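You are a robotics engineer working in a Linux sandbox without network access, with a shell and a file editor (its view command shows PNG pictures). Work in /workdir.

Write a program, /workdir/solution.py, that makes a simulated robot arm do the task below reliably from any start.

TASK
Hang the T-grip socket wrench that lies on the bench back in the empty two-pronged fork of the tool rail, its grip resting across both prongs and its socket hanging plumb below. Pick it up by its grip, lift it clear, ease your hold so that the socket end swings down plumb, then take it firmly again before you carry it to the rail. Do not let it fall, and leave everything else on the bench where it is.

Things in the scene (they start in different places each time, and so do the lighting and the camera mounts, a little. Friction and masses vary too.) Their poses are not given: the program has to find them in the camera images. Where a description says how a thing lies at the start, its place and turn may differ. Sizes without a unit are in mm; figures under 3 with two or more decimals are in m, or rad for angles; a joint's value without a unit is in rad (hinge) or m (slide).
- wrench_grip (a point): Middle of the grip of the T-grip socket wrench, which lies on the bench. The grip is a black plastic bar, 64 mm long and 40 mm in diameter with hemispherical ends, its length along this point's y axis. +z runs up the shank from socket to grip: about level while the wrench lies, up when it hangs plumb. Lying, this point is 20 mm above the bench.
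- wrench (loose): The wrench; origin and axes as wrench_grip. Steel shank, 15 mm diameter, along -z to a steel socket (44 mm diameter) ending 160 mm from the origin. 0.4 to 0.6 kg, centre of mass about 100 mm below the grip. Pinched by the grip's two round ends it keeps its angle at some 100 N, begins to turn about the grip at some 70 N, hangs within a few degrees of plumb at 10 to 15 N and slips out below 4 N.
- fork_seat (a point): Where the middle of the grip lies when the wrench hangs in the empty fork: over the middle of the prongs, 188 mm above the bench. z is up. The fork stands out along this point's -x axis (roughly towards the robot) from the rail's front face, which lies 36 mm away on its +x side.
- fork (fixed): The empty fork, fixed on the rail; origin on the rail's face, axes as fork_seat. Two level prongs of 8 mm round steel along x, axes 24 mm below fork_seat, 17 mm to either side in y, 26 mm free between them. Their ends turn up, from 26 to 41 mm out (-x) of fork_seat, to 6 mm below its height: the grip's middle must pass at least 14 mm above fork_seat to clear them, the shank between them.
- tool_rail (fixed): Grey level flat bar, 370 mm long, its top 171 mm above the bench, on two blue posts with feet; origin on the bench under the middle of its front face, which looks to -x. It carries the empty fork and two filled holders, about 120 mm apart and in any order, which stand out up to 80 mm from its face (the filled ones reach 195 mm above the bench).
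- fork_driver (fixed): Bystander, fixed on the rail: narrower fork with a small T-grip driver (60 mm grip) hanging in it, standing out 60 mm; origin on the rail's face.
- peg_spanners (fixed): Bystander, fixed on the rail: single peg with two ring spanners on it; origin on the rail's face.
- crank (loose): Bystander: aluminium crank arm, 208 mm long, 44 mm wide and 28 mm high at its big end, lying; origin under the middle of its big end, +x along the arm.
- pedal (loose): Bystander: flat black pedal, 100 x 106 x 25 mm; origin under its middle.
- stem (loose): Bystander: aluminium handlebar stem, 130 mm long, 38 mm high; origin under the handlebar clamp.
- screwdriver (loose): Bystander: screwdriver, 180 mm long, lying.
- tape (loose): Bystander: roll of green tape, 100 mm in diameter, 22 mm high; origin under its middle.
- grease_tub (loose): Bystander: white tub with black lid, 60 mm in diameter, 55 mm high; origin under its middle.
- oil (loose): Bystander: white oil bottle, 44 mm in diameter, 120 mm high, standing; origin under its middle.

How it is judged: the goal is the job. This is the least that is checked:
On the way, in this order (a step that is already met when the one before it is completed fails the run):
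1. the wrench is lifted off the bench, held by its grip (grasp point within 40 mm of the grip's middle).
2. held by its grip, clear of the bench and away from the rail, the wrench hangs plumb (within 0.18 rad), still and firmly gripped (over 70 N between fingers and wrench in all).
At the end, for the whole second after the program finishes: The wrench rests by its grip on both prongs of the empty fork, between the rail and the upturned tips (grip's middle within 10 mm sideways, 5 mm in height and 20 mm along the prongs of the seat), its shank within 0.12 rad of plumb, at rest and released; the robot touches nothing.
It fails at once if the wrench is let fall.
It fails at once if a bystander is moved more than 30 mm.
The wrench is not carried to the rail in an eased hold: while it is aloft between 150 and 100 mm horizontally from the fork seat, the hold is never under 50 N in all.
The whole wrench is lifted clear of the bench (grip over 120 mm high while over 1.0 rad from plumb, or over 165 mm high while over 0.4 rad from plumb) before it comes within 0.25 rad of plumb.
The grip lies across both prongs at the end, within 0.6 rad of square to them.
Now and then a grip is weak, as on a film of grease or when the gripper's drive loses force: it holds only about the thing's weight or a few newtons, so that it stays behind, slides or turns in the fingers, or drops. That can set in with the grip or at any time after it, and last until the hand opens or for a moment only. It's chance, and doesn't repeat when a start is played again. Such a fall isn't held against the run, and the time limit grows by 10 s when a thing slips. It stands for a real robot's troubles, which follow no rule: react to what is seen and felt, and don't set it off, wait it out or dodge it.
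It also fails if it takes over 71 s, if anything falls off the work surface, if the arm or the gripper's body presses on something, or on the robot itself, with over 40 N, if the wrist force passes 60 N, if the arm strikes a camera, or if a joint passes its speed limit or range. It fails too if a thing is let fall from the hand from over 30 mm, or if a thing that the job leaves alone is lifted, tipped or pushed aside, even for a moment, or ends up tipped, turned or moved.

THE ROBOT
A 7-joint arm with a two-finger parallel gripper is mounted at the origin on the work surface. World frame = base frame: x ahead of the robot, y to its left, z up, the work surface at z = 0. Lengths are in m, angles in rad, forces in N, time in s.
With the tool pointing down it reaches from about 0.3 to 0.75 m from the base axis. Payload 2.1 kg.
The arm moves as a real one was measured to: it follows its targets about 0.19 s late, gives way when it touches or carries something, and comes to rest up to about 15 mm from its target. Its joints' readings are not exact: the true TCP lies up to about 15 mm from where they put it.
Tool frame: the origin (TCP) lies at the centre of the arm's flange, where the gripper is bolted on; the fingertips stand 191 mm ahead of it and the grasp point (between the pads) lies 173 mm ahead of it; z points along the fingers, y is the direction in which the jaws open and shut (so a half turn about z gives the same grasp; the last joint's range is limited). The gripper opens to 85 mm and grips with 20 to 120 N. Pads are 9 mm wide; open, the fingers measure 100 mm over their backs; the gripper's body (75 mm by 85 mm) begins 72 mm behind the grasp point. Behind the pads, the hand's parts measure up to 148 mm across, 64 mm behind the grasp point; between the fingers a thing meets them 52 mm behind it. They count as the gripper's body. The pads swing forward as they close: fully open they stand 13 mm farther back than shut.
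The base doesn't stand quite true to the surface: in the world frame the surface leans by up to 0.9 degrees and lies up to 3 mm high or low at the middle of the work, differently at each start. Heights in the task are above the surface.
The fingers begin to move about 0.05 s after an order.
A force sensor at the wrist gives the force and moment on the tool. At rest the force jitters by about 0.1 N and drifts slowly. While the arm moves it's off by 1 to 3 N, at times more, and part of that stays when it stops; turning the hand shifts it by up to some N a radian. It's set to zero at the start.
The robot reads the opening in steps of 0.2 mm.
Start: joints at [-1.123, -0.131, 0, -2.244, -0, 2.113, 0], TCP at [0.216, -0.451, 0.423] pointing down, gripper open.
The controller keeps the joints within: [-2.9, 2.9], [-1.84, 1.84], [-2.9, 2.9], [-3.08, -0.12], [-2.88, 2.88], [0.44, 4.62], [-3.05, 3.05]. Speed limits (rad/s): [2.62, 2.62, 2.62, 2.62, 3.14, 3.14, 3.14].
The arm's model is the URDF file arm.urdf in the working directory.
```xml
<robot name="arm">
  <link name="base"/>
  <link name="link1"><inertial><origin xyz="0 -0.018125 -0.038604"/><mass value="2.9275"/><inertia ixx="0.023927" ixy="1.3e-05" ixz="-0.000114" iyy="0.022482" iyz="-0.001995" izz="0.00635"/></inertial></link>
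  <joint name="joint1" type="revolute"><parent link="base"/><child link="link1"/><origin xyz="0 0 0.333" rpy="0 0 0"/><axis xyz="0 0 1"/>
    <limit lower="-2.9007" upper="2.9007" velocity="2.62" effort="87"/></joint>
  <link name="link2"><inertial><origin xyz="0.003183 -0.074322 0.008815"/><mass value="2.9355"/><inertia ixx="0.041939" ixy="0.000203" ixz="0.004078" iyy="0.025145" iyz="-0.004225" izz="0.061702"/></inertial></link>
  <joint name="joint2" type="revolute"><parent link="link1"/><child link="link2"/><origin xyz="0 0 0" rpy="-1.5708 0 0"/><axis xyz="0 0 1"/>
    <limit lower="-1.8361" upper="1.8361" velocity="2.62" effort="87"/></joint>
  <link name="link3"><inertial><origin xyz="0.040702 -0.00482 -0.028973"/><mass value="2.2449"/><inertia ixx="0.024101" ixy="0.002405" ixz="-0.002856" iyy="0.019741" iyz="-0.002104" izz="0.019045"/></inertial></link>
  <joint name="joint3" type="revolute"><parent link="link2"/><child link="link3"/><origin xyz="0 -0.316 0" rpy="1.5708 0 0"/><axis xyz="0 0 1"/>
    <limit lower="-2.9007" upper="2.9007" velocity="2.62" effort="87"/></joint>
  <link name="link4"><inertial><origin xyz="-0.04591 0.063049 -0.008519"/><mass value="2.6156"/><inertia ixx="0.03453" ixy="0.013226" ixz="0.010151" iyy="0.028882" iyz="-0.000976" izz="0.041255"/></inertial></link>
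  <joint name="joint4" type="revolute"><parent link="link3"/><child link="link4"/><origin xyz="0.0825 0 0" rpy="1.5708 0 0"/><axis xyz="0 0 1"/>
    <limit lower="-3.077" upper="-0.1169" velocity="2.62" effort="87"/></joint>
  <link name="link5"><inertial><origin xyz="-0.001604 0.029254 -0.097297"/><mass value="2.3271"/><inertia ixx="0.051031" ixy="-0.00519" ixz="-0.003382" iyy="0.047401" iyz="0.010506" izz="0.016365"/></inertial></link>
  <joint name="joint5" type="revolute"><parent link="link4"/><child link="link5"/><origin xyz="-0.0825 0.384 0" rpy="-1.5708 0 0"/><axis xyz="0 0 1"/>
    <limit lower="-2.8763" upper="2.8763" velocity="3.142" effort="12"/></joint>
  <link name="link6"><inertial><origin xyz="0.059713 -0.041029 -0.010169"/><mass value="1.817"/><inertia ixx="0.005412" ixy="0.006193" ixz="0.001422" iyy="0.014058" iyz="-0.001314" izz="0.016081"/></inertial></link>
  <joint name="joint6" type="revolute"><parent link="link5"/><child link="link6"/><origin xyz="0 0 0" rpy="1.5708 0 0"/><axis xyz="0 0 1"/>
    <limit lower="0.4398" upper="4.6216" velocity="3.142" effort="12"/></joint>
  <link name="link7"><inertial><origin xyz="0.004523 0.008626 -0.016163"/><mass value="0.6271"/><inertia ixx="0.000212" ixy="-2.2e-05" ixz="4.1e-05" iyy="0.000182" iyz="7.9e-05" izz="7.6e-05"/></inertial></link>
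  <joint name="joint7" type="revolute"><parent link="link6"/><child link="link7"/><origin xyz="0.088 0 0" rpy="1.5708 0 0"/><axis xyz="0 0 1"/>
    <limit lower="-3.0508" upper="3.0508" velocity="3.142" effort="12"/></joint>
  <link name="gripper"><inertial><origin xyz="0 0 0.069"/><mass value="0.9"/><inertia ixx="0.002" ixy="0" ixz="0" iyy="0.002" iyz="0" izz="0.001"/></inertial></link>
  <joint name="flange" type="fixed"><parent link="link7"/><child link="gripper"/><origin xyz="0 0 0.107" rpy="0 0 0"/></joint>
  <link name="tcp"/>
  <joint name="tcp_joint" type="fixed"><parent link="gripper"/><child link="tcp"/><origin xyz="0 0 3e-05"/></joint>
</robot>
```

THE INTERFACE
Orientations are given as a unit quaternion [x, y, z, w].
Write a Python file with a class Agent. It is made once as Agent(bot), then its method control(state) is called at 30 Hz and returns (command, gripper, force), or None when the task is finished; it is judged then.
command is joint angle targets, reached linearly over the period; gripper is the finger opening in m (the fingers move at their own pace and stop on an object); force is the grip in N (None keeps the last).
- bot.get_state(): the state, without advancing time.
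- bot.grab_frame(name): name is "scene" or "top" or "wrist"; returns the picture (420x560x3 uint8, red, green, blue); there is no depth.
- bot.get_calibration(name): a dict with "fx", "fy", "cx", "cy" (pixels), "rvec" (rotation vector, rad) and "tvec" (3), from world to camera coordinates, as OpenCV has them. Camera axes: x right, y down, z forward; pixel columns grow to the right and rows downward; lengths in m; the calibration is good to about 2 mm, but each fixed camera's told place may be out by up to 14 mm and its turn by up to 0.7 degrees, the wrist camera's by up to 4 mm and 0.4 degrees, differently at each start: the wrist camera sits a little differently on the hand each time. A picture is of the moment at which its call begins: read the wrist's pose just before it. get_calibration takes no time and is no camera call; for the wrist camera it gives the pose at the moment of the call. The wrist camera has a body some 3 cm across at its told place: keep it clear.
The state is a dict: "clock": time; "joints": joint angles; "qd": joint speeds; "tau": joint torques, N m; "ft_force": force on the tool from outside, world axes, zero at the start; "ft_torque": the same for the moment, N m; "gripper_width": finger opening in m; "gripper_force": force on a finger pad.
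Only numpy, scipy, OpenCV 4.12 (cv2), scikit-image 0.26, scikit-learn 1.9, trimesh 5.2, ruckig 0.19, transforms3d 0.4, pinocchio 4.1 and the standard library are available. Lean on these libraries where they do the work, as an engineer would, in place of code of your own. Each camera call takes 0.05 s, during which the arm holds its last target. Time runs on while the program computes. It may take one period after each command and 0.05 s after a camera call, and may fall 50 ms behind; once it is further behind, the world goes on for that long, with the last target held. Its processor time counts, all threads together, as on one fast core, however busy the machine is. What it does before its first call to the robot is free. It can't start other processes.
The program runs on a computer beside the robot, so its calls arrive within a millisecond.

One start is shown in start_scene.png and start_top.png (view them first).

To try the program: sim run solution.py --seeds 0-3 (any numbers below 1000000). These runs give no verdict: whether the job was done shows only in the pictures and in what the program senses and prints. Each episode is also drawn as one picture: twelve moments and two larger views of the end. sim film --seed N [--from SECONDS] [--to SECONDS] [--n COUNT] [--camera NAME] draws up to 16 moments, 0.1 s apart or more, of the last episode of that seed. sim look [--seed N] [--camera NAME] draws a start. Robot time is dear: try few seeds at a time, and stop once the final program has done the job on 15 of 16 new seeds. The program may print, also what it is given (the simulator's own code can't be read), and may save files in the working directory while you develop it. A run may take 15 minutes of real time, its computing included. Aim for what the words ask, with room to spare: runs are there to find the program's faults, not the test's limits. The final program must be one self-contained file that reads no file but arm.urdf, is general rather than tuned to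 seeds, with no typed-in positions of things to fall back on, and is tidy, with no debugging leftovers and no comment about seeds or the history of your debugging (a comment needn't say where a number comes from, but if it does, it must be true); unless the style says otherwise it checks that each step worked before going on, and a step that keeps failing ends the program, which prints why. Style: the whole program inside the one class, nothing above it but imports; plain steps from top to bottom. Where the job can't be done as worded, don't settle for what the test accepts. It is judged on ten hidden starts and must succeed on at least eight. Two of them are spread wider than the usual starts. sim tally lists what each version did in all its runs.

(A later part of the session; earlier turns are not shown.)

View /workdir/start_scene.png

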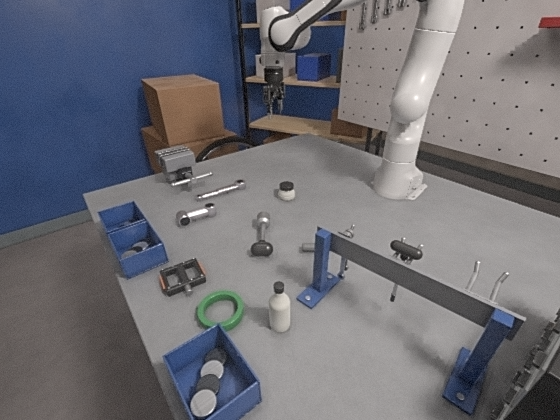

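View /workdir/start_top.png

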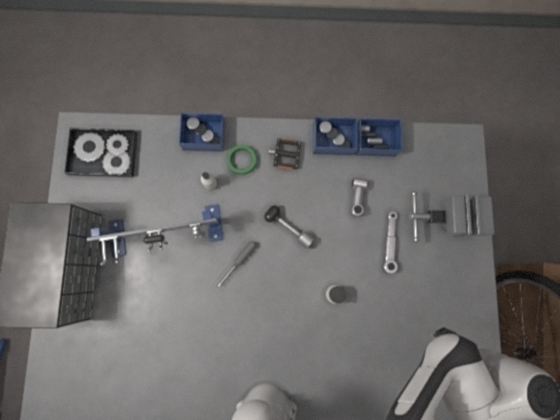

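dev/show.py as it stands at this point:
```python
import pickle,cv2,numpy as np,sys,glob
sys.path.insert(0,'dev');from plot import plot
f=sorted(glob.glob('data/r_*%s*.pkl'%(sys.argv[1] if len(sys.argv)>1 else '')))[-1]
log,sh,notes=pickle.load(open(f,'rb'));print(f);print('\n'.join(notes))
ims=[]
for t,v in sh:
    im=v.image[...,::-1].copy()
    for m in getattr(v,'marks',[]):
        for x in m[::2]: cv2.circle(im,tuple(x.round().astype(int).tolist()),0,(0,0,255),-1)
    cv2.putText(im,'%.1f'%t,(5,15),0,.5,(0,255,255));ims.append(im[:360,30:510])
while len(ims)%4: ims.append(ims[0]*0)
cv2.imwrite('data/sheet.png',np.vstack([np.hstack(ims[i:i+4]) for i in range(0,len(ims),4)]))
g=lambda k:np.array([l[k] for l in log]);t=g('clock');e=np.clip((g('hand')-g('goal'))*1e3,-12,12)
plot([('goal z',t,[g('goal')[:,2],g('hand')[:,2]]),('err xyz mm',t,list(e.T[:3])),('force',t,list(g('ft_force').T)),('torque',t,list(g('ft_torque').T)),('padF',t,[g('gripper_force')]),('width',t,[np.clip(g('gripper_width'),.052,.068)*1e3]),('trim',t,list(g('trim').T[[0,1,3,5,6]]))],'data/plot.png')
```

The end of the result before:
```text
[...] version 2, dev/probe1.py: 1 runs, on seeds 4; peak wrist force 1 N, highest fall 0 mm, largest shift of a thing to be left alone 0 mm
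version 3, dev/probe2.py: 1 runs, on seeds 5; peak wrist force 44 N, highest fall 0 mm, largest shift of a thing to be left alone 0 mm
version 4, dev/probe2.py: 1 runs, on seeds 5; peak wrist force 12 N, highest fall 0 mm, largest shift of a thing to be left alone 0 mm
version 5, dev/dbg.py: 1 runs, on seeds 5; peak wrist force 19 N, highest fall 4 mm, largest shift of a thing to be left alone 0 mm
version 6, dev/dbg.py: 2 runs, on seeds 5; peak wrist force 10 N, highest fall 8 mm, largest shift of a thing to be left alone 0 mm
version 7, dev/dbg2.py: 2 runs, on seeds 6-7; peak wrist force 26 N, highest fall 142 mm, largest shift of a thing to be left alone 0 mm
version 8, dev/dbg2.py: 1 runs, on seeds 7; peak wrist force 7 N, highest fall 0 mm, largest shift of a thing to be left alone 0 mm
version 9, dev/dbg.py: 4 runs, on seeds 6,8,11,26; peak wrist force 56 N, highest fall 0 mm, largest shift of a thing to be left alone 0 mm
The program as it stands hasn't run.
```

```bash
cd /workdir && cat -n solution.py | sed -n 800,920p; cat dev/t2.py; python dev/show.py 1939 | head -80
```

```bash
cd /workdir && python dev/show.py 0056 | head -80; ls pics | wc -l
```

```text
   800	
   801	    @staticmethod
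   802	    def rod_outline(eye, start, end, radius, count):
   803	        axis = np.subtract(end, start) / np.linalg.norm(np.subtract(end, start))
   804	        sight = (eye - start) - axis * ((eye - start) @ axis)
   805	        lean = radius / np.linalg.norm(sight)
   806	        sight /= np.linalg.norm(sight)
   807	        normals = np.repeat([sight * lean + side * np.cross(axis, sight) * np.sqrt(1 - lean ** 2)
   808	                             for side in (-1, 1)], count, axis=0)
   809	        return np.c_[np.tile(np.linspace(start, end, count), (2, 1)) + radius * normals, normals, np.zeros(2 * count)]
   810	
   811	    @staticmethod
   812	    def cap_outline(eye, centre, outward, radius, count):
   813	        sight = eye - centre
   814	        lean = radius / np.linalg.norm(sight)
   815	        sight /= np.linalg.norm(sight)
   816	        across = np.cross(outward, sight) / np.linalg.norm(np.cross(outward, sight))
   817	        angles = np.linspace(-1.5, 1.5, count)[:, None]
   818	        rim = np.cos(angles) * np.cross(sight, across) + np.sin(angles) * across
   819	        normals = sight * lean + rim * np.sqrt(1 - lean ** 2)
   820	        return np.c_[centre + radius * normals, normals, np.zeros(count)]
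   821	
   822	    # ------------------------------------------------------------------ pictures
   823	
   824	    def look(self, camera="wrist"):
   825	        """Take a picture, with its projection matrix and the hand's pose."""
   826	        hand, told = self.hand_pose(), self.bot.get_calibration(camera)
   827	        image = self.bot.grab_frame(camera)
   828	        rotation = cv2.Rodrigues(np.asarray(told["rvec"], float))[0]
   829	        lens = np.array([[told["fx"], 0, told["cx"]], [0, told["fy"], told["cy"]], [0, 0, 1]])
   830	        return SimpleNamespace(image=image, grey=image.mean(axis=2, dtype=np.float32), hand=hand,
   831	                               matrix=lens @ np.c_[rotation, told["tvec"]], eye=-rotation.T @ told["tvec"],
   832	                               on_wrist=camera == "wrist")
   833	
   834	    def project(self, view, points, mount=None):
   835	        """Pixels of world points, allowing for the wrist camera's measured offset."""
   836	        if view.on_wrist:
   837	            points = points - self.place([0, 0, 0, view.hand[3]], np.r_[self.mount if mount is None else mount, 0])
   838	        scaled = points @ view.matrix[:, :3].T + view.matrix[:, 3]
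   839	        return scaled[..., :2] / scaled[..., 2:]
   840	
   841	    @staticmethod
   842	    def sample(image, pixels):
   843	        return ndimage.map_coordinates(image, [pixels[..., 1], pixels[..., 0]], order=1, mode="nearest")
   844	
   845	    def plan_view(self, view, image, height):
   846	        """Resample an image onto the level plane at this height; rows run along x."""
   847	        (x0, y0), cell = self.PLAN_CORNER, self.PLAN_CELL
   848	        plane = np.array([[0, cell, x0], [cell, 0, y0], [0, 0, height], [0, 0, 1]])
   849	        return cv2.warpPerspective(image, view.matrix @ plane, self.PLAN_SHAPE[::-1],
   850	                                   flags=cv2.INTER_LINEAR | cv2.WARP_INVERSE_MAP, borderMode=cv2.BORDER_REPLICATE)
   851	
   852	    def outline_pixels(self, view, outline, pose):
   853	        """An outline at a pose, with its pixels and its outward directions in the picture."""
   854	        model = outline(self.relative(pose, view.eye))
   855	        pixels = self.project(view, self.place(pose, model[:, :3]))
   856	        normals = self.project(view, self.place(pose, model[:, :3] + 0.001 * model[:, 3:6])) - pixels
   857	        return model, pixels, normals / np.linalg.norm(normals, axis=1, keepdims=True)
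   858	
   859	    def best_guess(self, view, outline, guesses, blur=0.9):
   860	        """The one of these poses at which the outline lies best along edges, and how well (at most 1)."""
   861	        light = cv2.GaussianBlur(np.log(view.grey + 5), (0, 0), blur)
   862	        slopes = np.gradient(light)
   863	        scores = np.zeros(len(guesses))
   864	        for yaw in np.unique(guesses[:, 3]):
   865	            same = guesses[:, 3] == yaw
   866	            model, _, normals = self.outline_pixels(view, outline, guesses[same].mean(axis=0))
   867	            pixels = self.project(view, guesses[same, None, :3] + self.place([0, 0, 0, yaw], model[:, :3]))
   868	            down, right = (self.sample(slope, pixels) for slope in slopes)
   869	            across = right * normals[:, 0] + down * normals[:, 1]
   870	            along = abs(right * normals[:, 1] - down * normals[:, 0])
   871	            rising = np.where(model[:, 6] > 0, across, abs(across))
   872	            scores[same] = ((rising - along) / (abs(across) + along + 0.03)).mean(axis=1)
   873	        return guesses[scores.argmax()], scores.max()
   874	
   875	    def match_edges(self, view, outline, pose, reach):
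   876	        """For each outline point in sight, the best edge within reach pixels along its normal."""
   877	        model, pixels, normals = self.outline_pixels(view, outline, pose)
   878	        steps = np.arange(-reach - 0.5, reach + 0.6, 0.25)
   879	        smooth = cv2.GaussianBlur(view.grey, (0, 0), 0.7)
   880	        lines, tangents = pixels[:, None] + steps[:, None] * normals[:, None], normals[:, None, ::-1] * [1, -1]
   881	        profile = np.mean([self.sample(smooth, lines + side * tangents) for side in (-1, 0, 1)], axis=0)
   882	        rise = (profile[:, 4:] - profile[:, :-4]) / (profile[:, 4:] + profile[:, :-4] + 60)
   883	        rise = np.where(model[:, 6:] > 0, rise, abs(rise))
   884	        steps = steps[2:-2]
   885	        strongest = (rise * (1 - 0.4 * (steps / reach) ** 2)).argmax(axis=1)
   886	        # Steel shows highlights inside its outline, so there the outermost edge counts.
   887	        peaks = (rise == ndimage.maximum_filter1d(rise, 5, axis=1)) & (rise > 0.015)
   888	        peaks[:, [0, -1]] = False
   889	        outermost = (peaks * np.arange(len(steps))).max(axis=1)
   890	        best = np.where((model[:, 6] == 0) & (outermost > 0), outermost, strongest)
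   891	        in_sight = (pixels > 4).all(axis=1) & (pixels < [view.grey.shape[1] - 5, self.HAND_ROW]).all(axis=1)
   892	        use = in_sight & (rise[np.arange(len(best)), best] > 0.01)
   893	        # Blur lets the bright surroundings eat about half a pixel into a black thing.
   894	        edges = pixels + (steps[best] + 0.5 * model[:, 6])[:, None] * normals
   895	        return SimpleNamespace(points=model[use, :3], normals=normals[use], edges=edges[use], tried=len(model))
   896	
   897	    def fit(self, views, outline, pose, reaches, height_error=0.02, calibrate=False):
   898	        """Refine a pose against the edges in the views. Returns it and the share of the outline that fits.
   899	
   900	        With calibrate, the wrist camera's offset on the hand is fitted too.
   901	        """
   902	        values = start = np.r_[pose, self.mount]
   903	        spread = np.array([0.05, 0.05, height_error, 0.5] + [0.01 if calibrate else 1e-6] * 2)
   904	
   905	        def misses(values):
   906	            return np.concatenate([
   907	                np.sum((self.project(view, self.place(values, match.points), values[4:]) - match.edges)
   908	                       * match.normals, axis=1) for view, match in zip(views, matches)])
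   909	
   910	        def costs(change):
   911	            miss, usual = misses(start + change * spread), reach / 4
   912	            return np.r_[np.sign(miss) * usual * np.sqrt(np.log1p((miss / usual) ** 2)), change]
   913	
   914	        for reach in reaches:
   915	            matches = [self.match_edges(view, outline, values[:4], reach) for view in views]
   916	            values = start + spread * least_squares(costs, (values - start) / spread, max_nfev=12).x
   917	            if calibrate:
   918	                self.mount = values[4:]
   919	        return values[:4], np.sum(abs(misses(values)) < 1.0) / sum(match.tried for match in matches)
exec(open('dev/mk0.py').read())
import pickle,glob,time
np.set_printoptions(precision=3,suppress=True,linewidth=200)
a=V()
d=pickle.load(open(sorted(glob.glob('data/p0*'))[0],'rb'))
ims=[]
for i in range(2,102):
    im=cv2.imread('start_top.png' if i==2 else f'pics/look_{1 if i==3 else i}.png')[...,::-1].copy()
    v=a.mk(d['top'][0],im);t=time.time();r=a.spot_rail(v);rs=a.dbg;t1=time.time();w=a.spot_wrench(v);t2=time.time()
    o=[x for x in a.dbg if np.hypot(*(x[1]-w[0])[:2])>.02]
    print(i-2,r,'%.2f'%rs,w[0],'%.2f %.2f'%(a.dbg[0][0],o[0][0] if o else 0),'%.2f %.2f'%(t1-t,t2-t1))
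    pr=lambda p,q:tuple(a.project(v,a.place(p,q)).round().astype(int).tolist())
    cv2.line(im,pr(w[0],[0,0,0]),pr(w[0],[.16,0,0]),(255,0,0),1)
    if r is not None: cv2.line(im,pr(r,[0,-.185,.17]),pr(r,[0,.185,.17]),(255,255,0),1)
    ims.append(im[130:330,70:470,::-1])
for k in (0,1): cv2.imwrite(f'data/sheet{k}.png',np.vstack([np.hstack(ims[i:i+5]) for i in range(50*k,50*k+50,5)]))
data/r_1799220043_1939.pkl
  0.0 >find_fork
  2.8 guess fork_outline 0.42
  2.8 fit fork_outline [0.4807 0.0994 0.195  0.2951] q0.71 inhand [ -83.1  119.7 -112.9] 0.001 
  2.8 >find_wrench
  7.0 guess grip_outline 0.58
  7.0 fit grip_outline [ 0.5322 -0.3865  0.0222 -1.5026] q1.00 inhand [  -0.    -4.6 -117.8] 0.058 
  9.4 fit grip_outline [ 0.5294 -0.3903  0.0223 -1.5218] q0.98 inhand [   5.2   -4.8 -124.9] -0.032 [-3.7864  2.8677]
  9.4 >pick_up
 11.3 fit grip_outline [ 0.5294 -0.3889  0.0255 -1.5304] q1.00 inhand [ -1.1  -2.4 -46.5] 0.000 
 14.2 fit grip_outline [ 0.5292 -0.3887  0.0265 -1.5183] q1.00 inhand [ 1.3 -1.7 -0.2] 0.012 
 14.8 >lift_clear
 21.3 >set_down
 21.3 >lower_onto
 23.5 >back_off
 26.4 >find_wrench
 29.3 guess grip_outline 0.61
 29.3 fit grip_outline [ 0.4491 -0.1864  0.0222 -1.53  ] q0.92 inhand [  -1.3    5.5 -116.9] 0.033 
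 29.3 >pick_up
 31.8 fit grip_outline [ 0.4484 -0.1857  0.0239 -1.525 ] q0.98 inhand [  0.3  -3.5 -47.2] -0.001 
 34.6 fit grip_outline [ 0.4481 -0.1851  0.0254 -1.5206] q1.00 inhand [ 0.7 -0.8  0.9] -0.001 
 35.2 >lift_clear
 38.8 >swing_plumb
 43.0 fit grip_outline [ 0.4989 -0.2973  0.2954 -1.6761] q0.95 inhand [-1.2 -0.  -2.2] -0.010 
 43.0 guess socket_outline 0.65
 43.0 hang namespace(grip=array([-0.0012, -0.    , -0.0022]), lean=array([0.0759, 0.0138])) F12.3 w0.0628
 45.5 fit grip_outline [ 0.4978 -0.3019  0.297  -1.6945] q0.93 inhand [-1.3 -0.  -2.4] -0.014 
 45.5 guess socket_outline 0.66
 45.5 hang namespace(grip=array([-0.0013, -0.    , -0.0024]), lean=array([0.0276, 0.0207])) F12.3 w0.0628
 46.0 fit grip_outline [ 0.5005 -0.2983  0.2957 -1.6861] q0.92 inhand [-1.3 -0.2 -4.2] -0.013 
 46.0 guess socket_outline 0.67
 46.0 hang namespace(grip=array([-0.0013, -0.0002, -0.0042]), lean=array([0.0138, 0.0207])) F129.8 w0.0575
 46.0 >carry_to_fork
 48.5 >lower_into_fork
 49.8 guess fork_outline 0.44
 49.8 fit fork_outline [0.4874 0.0986 0.1965 0.3049] q0.70 inhand [-97.7   6.  -34.2] -0.020 
 49.8 fit grip_outline [ 0.3946  0.0737  0.2269 -2.837 ] q0.95 inhand [-1.  -0.1 -4.7] -0.020 
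 49.8 guess socket_outline 0.50
 49.8 hang namespace(grip=array([-0.001 , -0.0001, -0.0047]), lean=array([0.    , 0.0414])) F129.9 w0.0575
 53.1 >lower_onto
 54.8 >release
 57.3 rocking 0.0117
 58.3 >check_hanging
 58.5 guess grip_outline 0.49
 58.5 fit grip_outline [0.4869 0.0981 0.1909 0.3595] q0.95 inhand [  9.1  -0.8 -85.3] 0.024
```

```text
data/r_1799220045_0056.pkl
  0.0 >find_fork
  2.9 guess fork_outline 0.37
  2.9 fit fork_outline [0.6171 0.2491 0.1922 0.2891] q0.70 inhand [-118.9 -101.7 -111.4] -0.060 
  2.9 >find_wrench
  6.0 guess grip_outline 0.35
  6.0 fit grip_outline [ 0.3111 -0.2266  0.0215  0.2746] q0.47 inhand [ -19.1  -14.6 -119.5] 0.807 
 10.0 guess grip_outline 0.01
 10.0 fit grip_outline [ 0.1705 -0.554   0.02    2.5466] q0.00 inhand [  30.5   14.3 -126. ] -0.265 
 17.7 guess grip_outline 0.02
 17.7 fit grip_outline [0.1935 0.6065 0.02   1.5866] q0.00 inhand [ -42.6  -29.3 -185.9] -0.263 
 18.6 >back_off
 24.1 >find_wrench
 27.1 guess grip_outline 0.66
 27.1 fit grip_outline [0.5675 0.0201 0.0189 0.4464] q1.00 inhand [ -10.6   17.4 -209.7] -0.063 
 29.6 fit grip_outline [0.5741 0.0202 0.0197 0.4505] q1.00 inhand [   6.3   -1.2 -219.4] 0.015 [-5.7086  3.1631]
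 29.6 >pick_up
 32.2 fit grip_outline [0.572  0.0212 0.0229 0.4659] q1.00 inhand [ -1.9   3.4 -46. ] 0.009 
 35.0 fit grip_outline [0.5715 0.0212 0.0232 0.4758] q1.00 inhand [-0.2  0.8 -1.1] 0.010 
 35.8 fit grip_outline [0.5716 0.0211 0.0231 0.4757] q1.00 inhand [ 0.7  0.3 -1.9] -0.000 
 36.4 >lift_clear
 41.8 >swing_plumb
 45.9 fit grip_outline [ 0.4596 -0.098   0.2959  0.3416] q0.92 inhand [-3.2  0.7 -3.5] 0.010 
 45.9 guess socket_outline 0.52
 45.9 hang namespace(grip=array([-0.0032,  0.0007, -0.0035]), lean=array([ 0.0828, -0.0276])) F14.2 w0.0626
 48.5 fit grip_outline [ 0.4579 -0.0977  0.2962  0.3466] q0.90 inhand [-3.3  0.7 -3.7] 0.009 
 48.5 guess socket_outline 0.55
 48.5 hang namespace(grip=array([-0.0033,  0.0007, -0.0037]), lean=array([ 0.0207, -0.0207])) F14.1 w0.0626
 49.0 fit grip_outline [ 0.4575 -0.1005  0.2945  0.3426] q0.95 inhand [-3.2  0.6 -5.7] 0.011 
 49.0 guess socket_outline 0.54
 49.0 hang namespace(grip=array([-0.0032,  0.0006, -0.0057]), lean=array([ 0.0207, -0.0207])) F128.7 w0.0571
 49.0 >carry_to_fork
 50.9 >lower_into_fork
 52.5 guess fork_outline 0.47
 52.5 fit fork_outline [0.6233 0.2481 0.1944 0.2697] q0.69 inhand [-96.6  -0.2 -34.1] 0.010 
 52.5 fit grip_outline [0.5331 0.2239 0.2239 3.4203] q0.93 inhand [-3.1  0.5 -5.5] 0.018 
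 52.5 guess socket_outline 0.63
 52.5 hang namespace(grip=array([-0.0031,  0.0005, -0.0055]), lean=array([ 0.0276, -0.0483])) F129.0 w0.0571
 56.6 >lower_onto
 57.9 >release
 60.6 rocking 0.0134
 61.6 >check_hanging
 61.7 guess grip_outline 0.52
 61.7 fit grip_outline [0.6215 0.2461 0.1887 0.2081] q0.98 inhand [  4.6   1.6 -99.4] -0.030 
116
```

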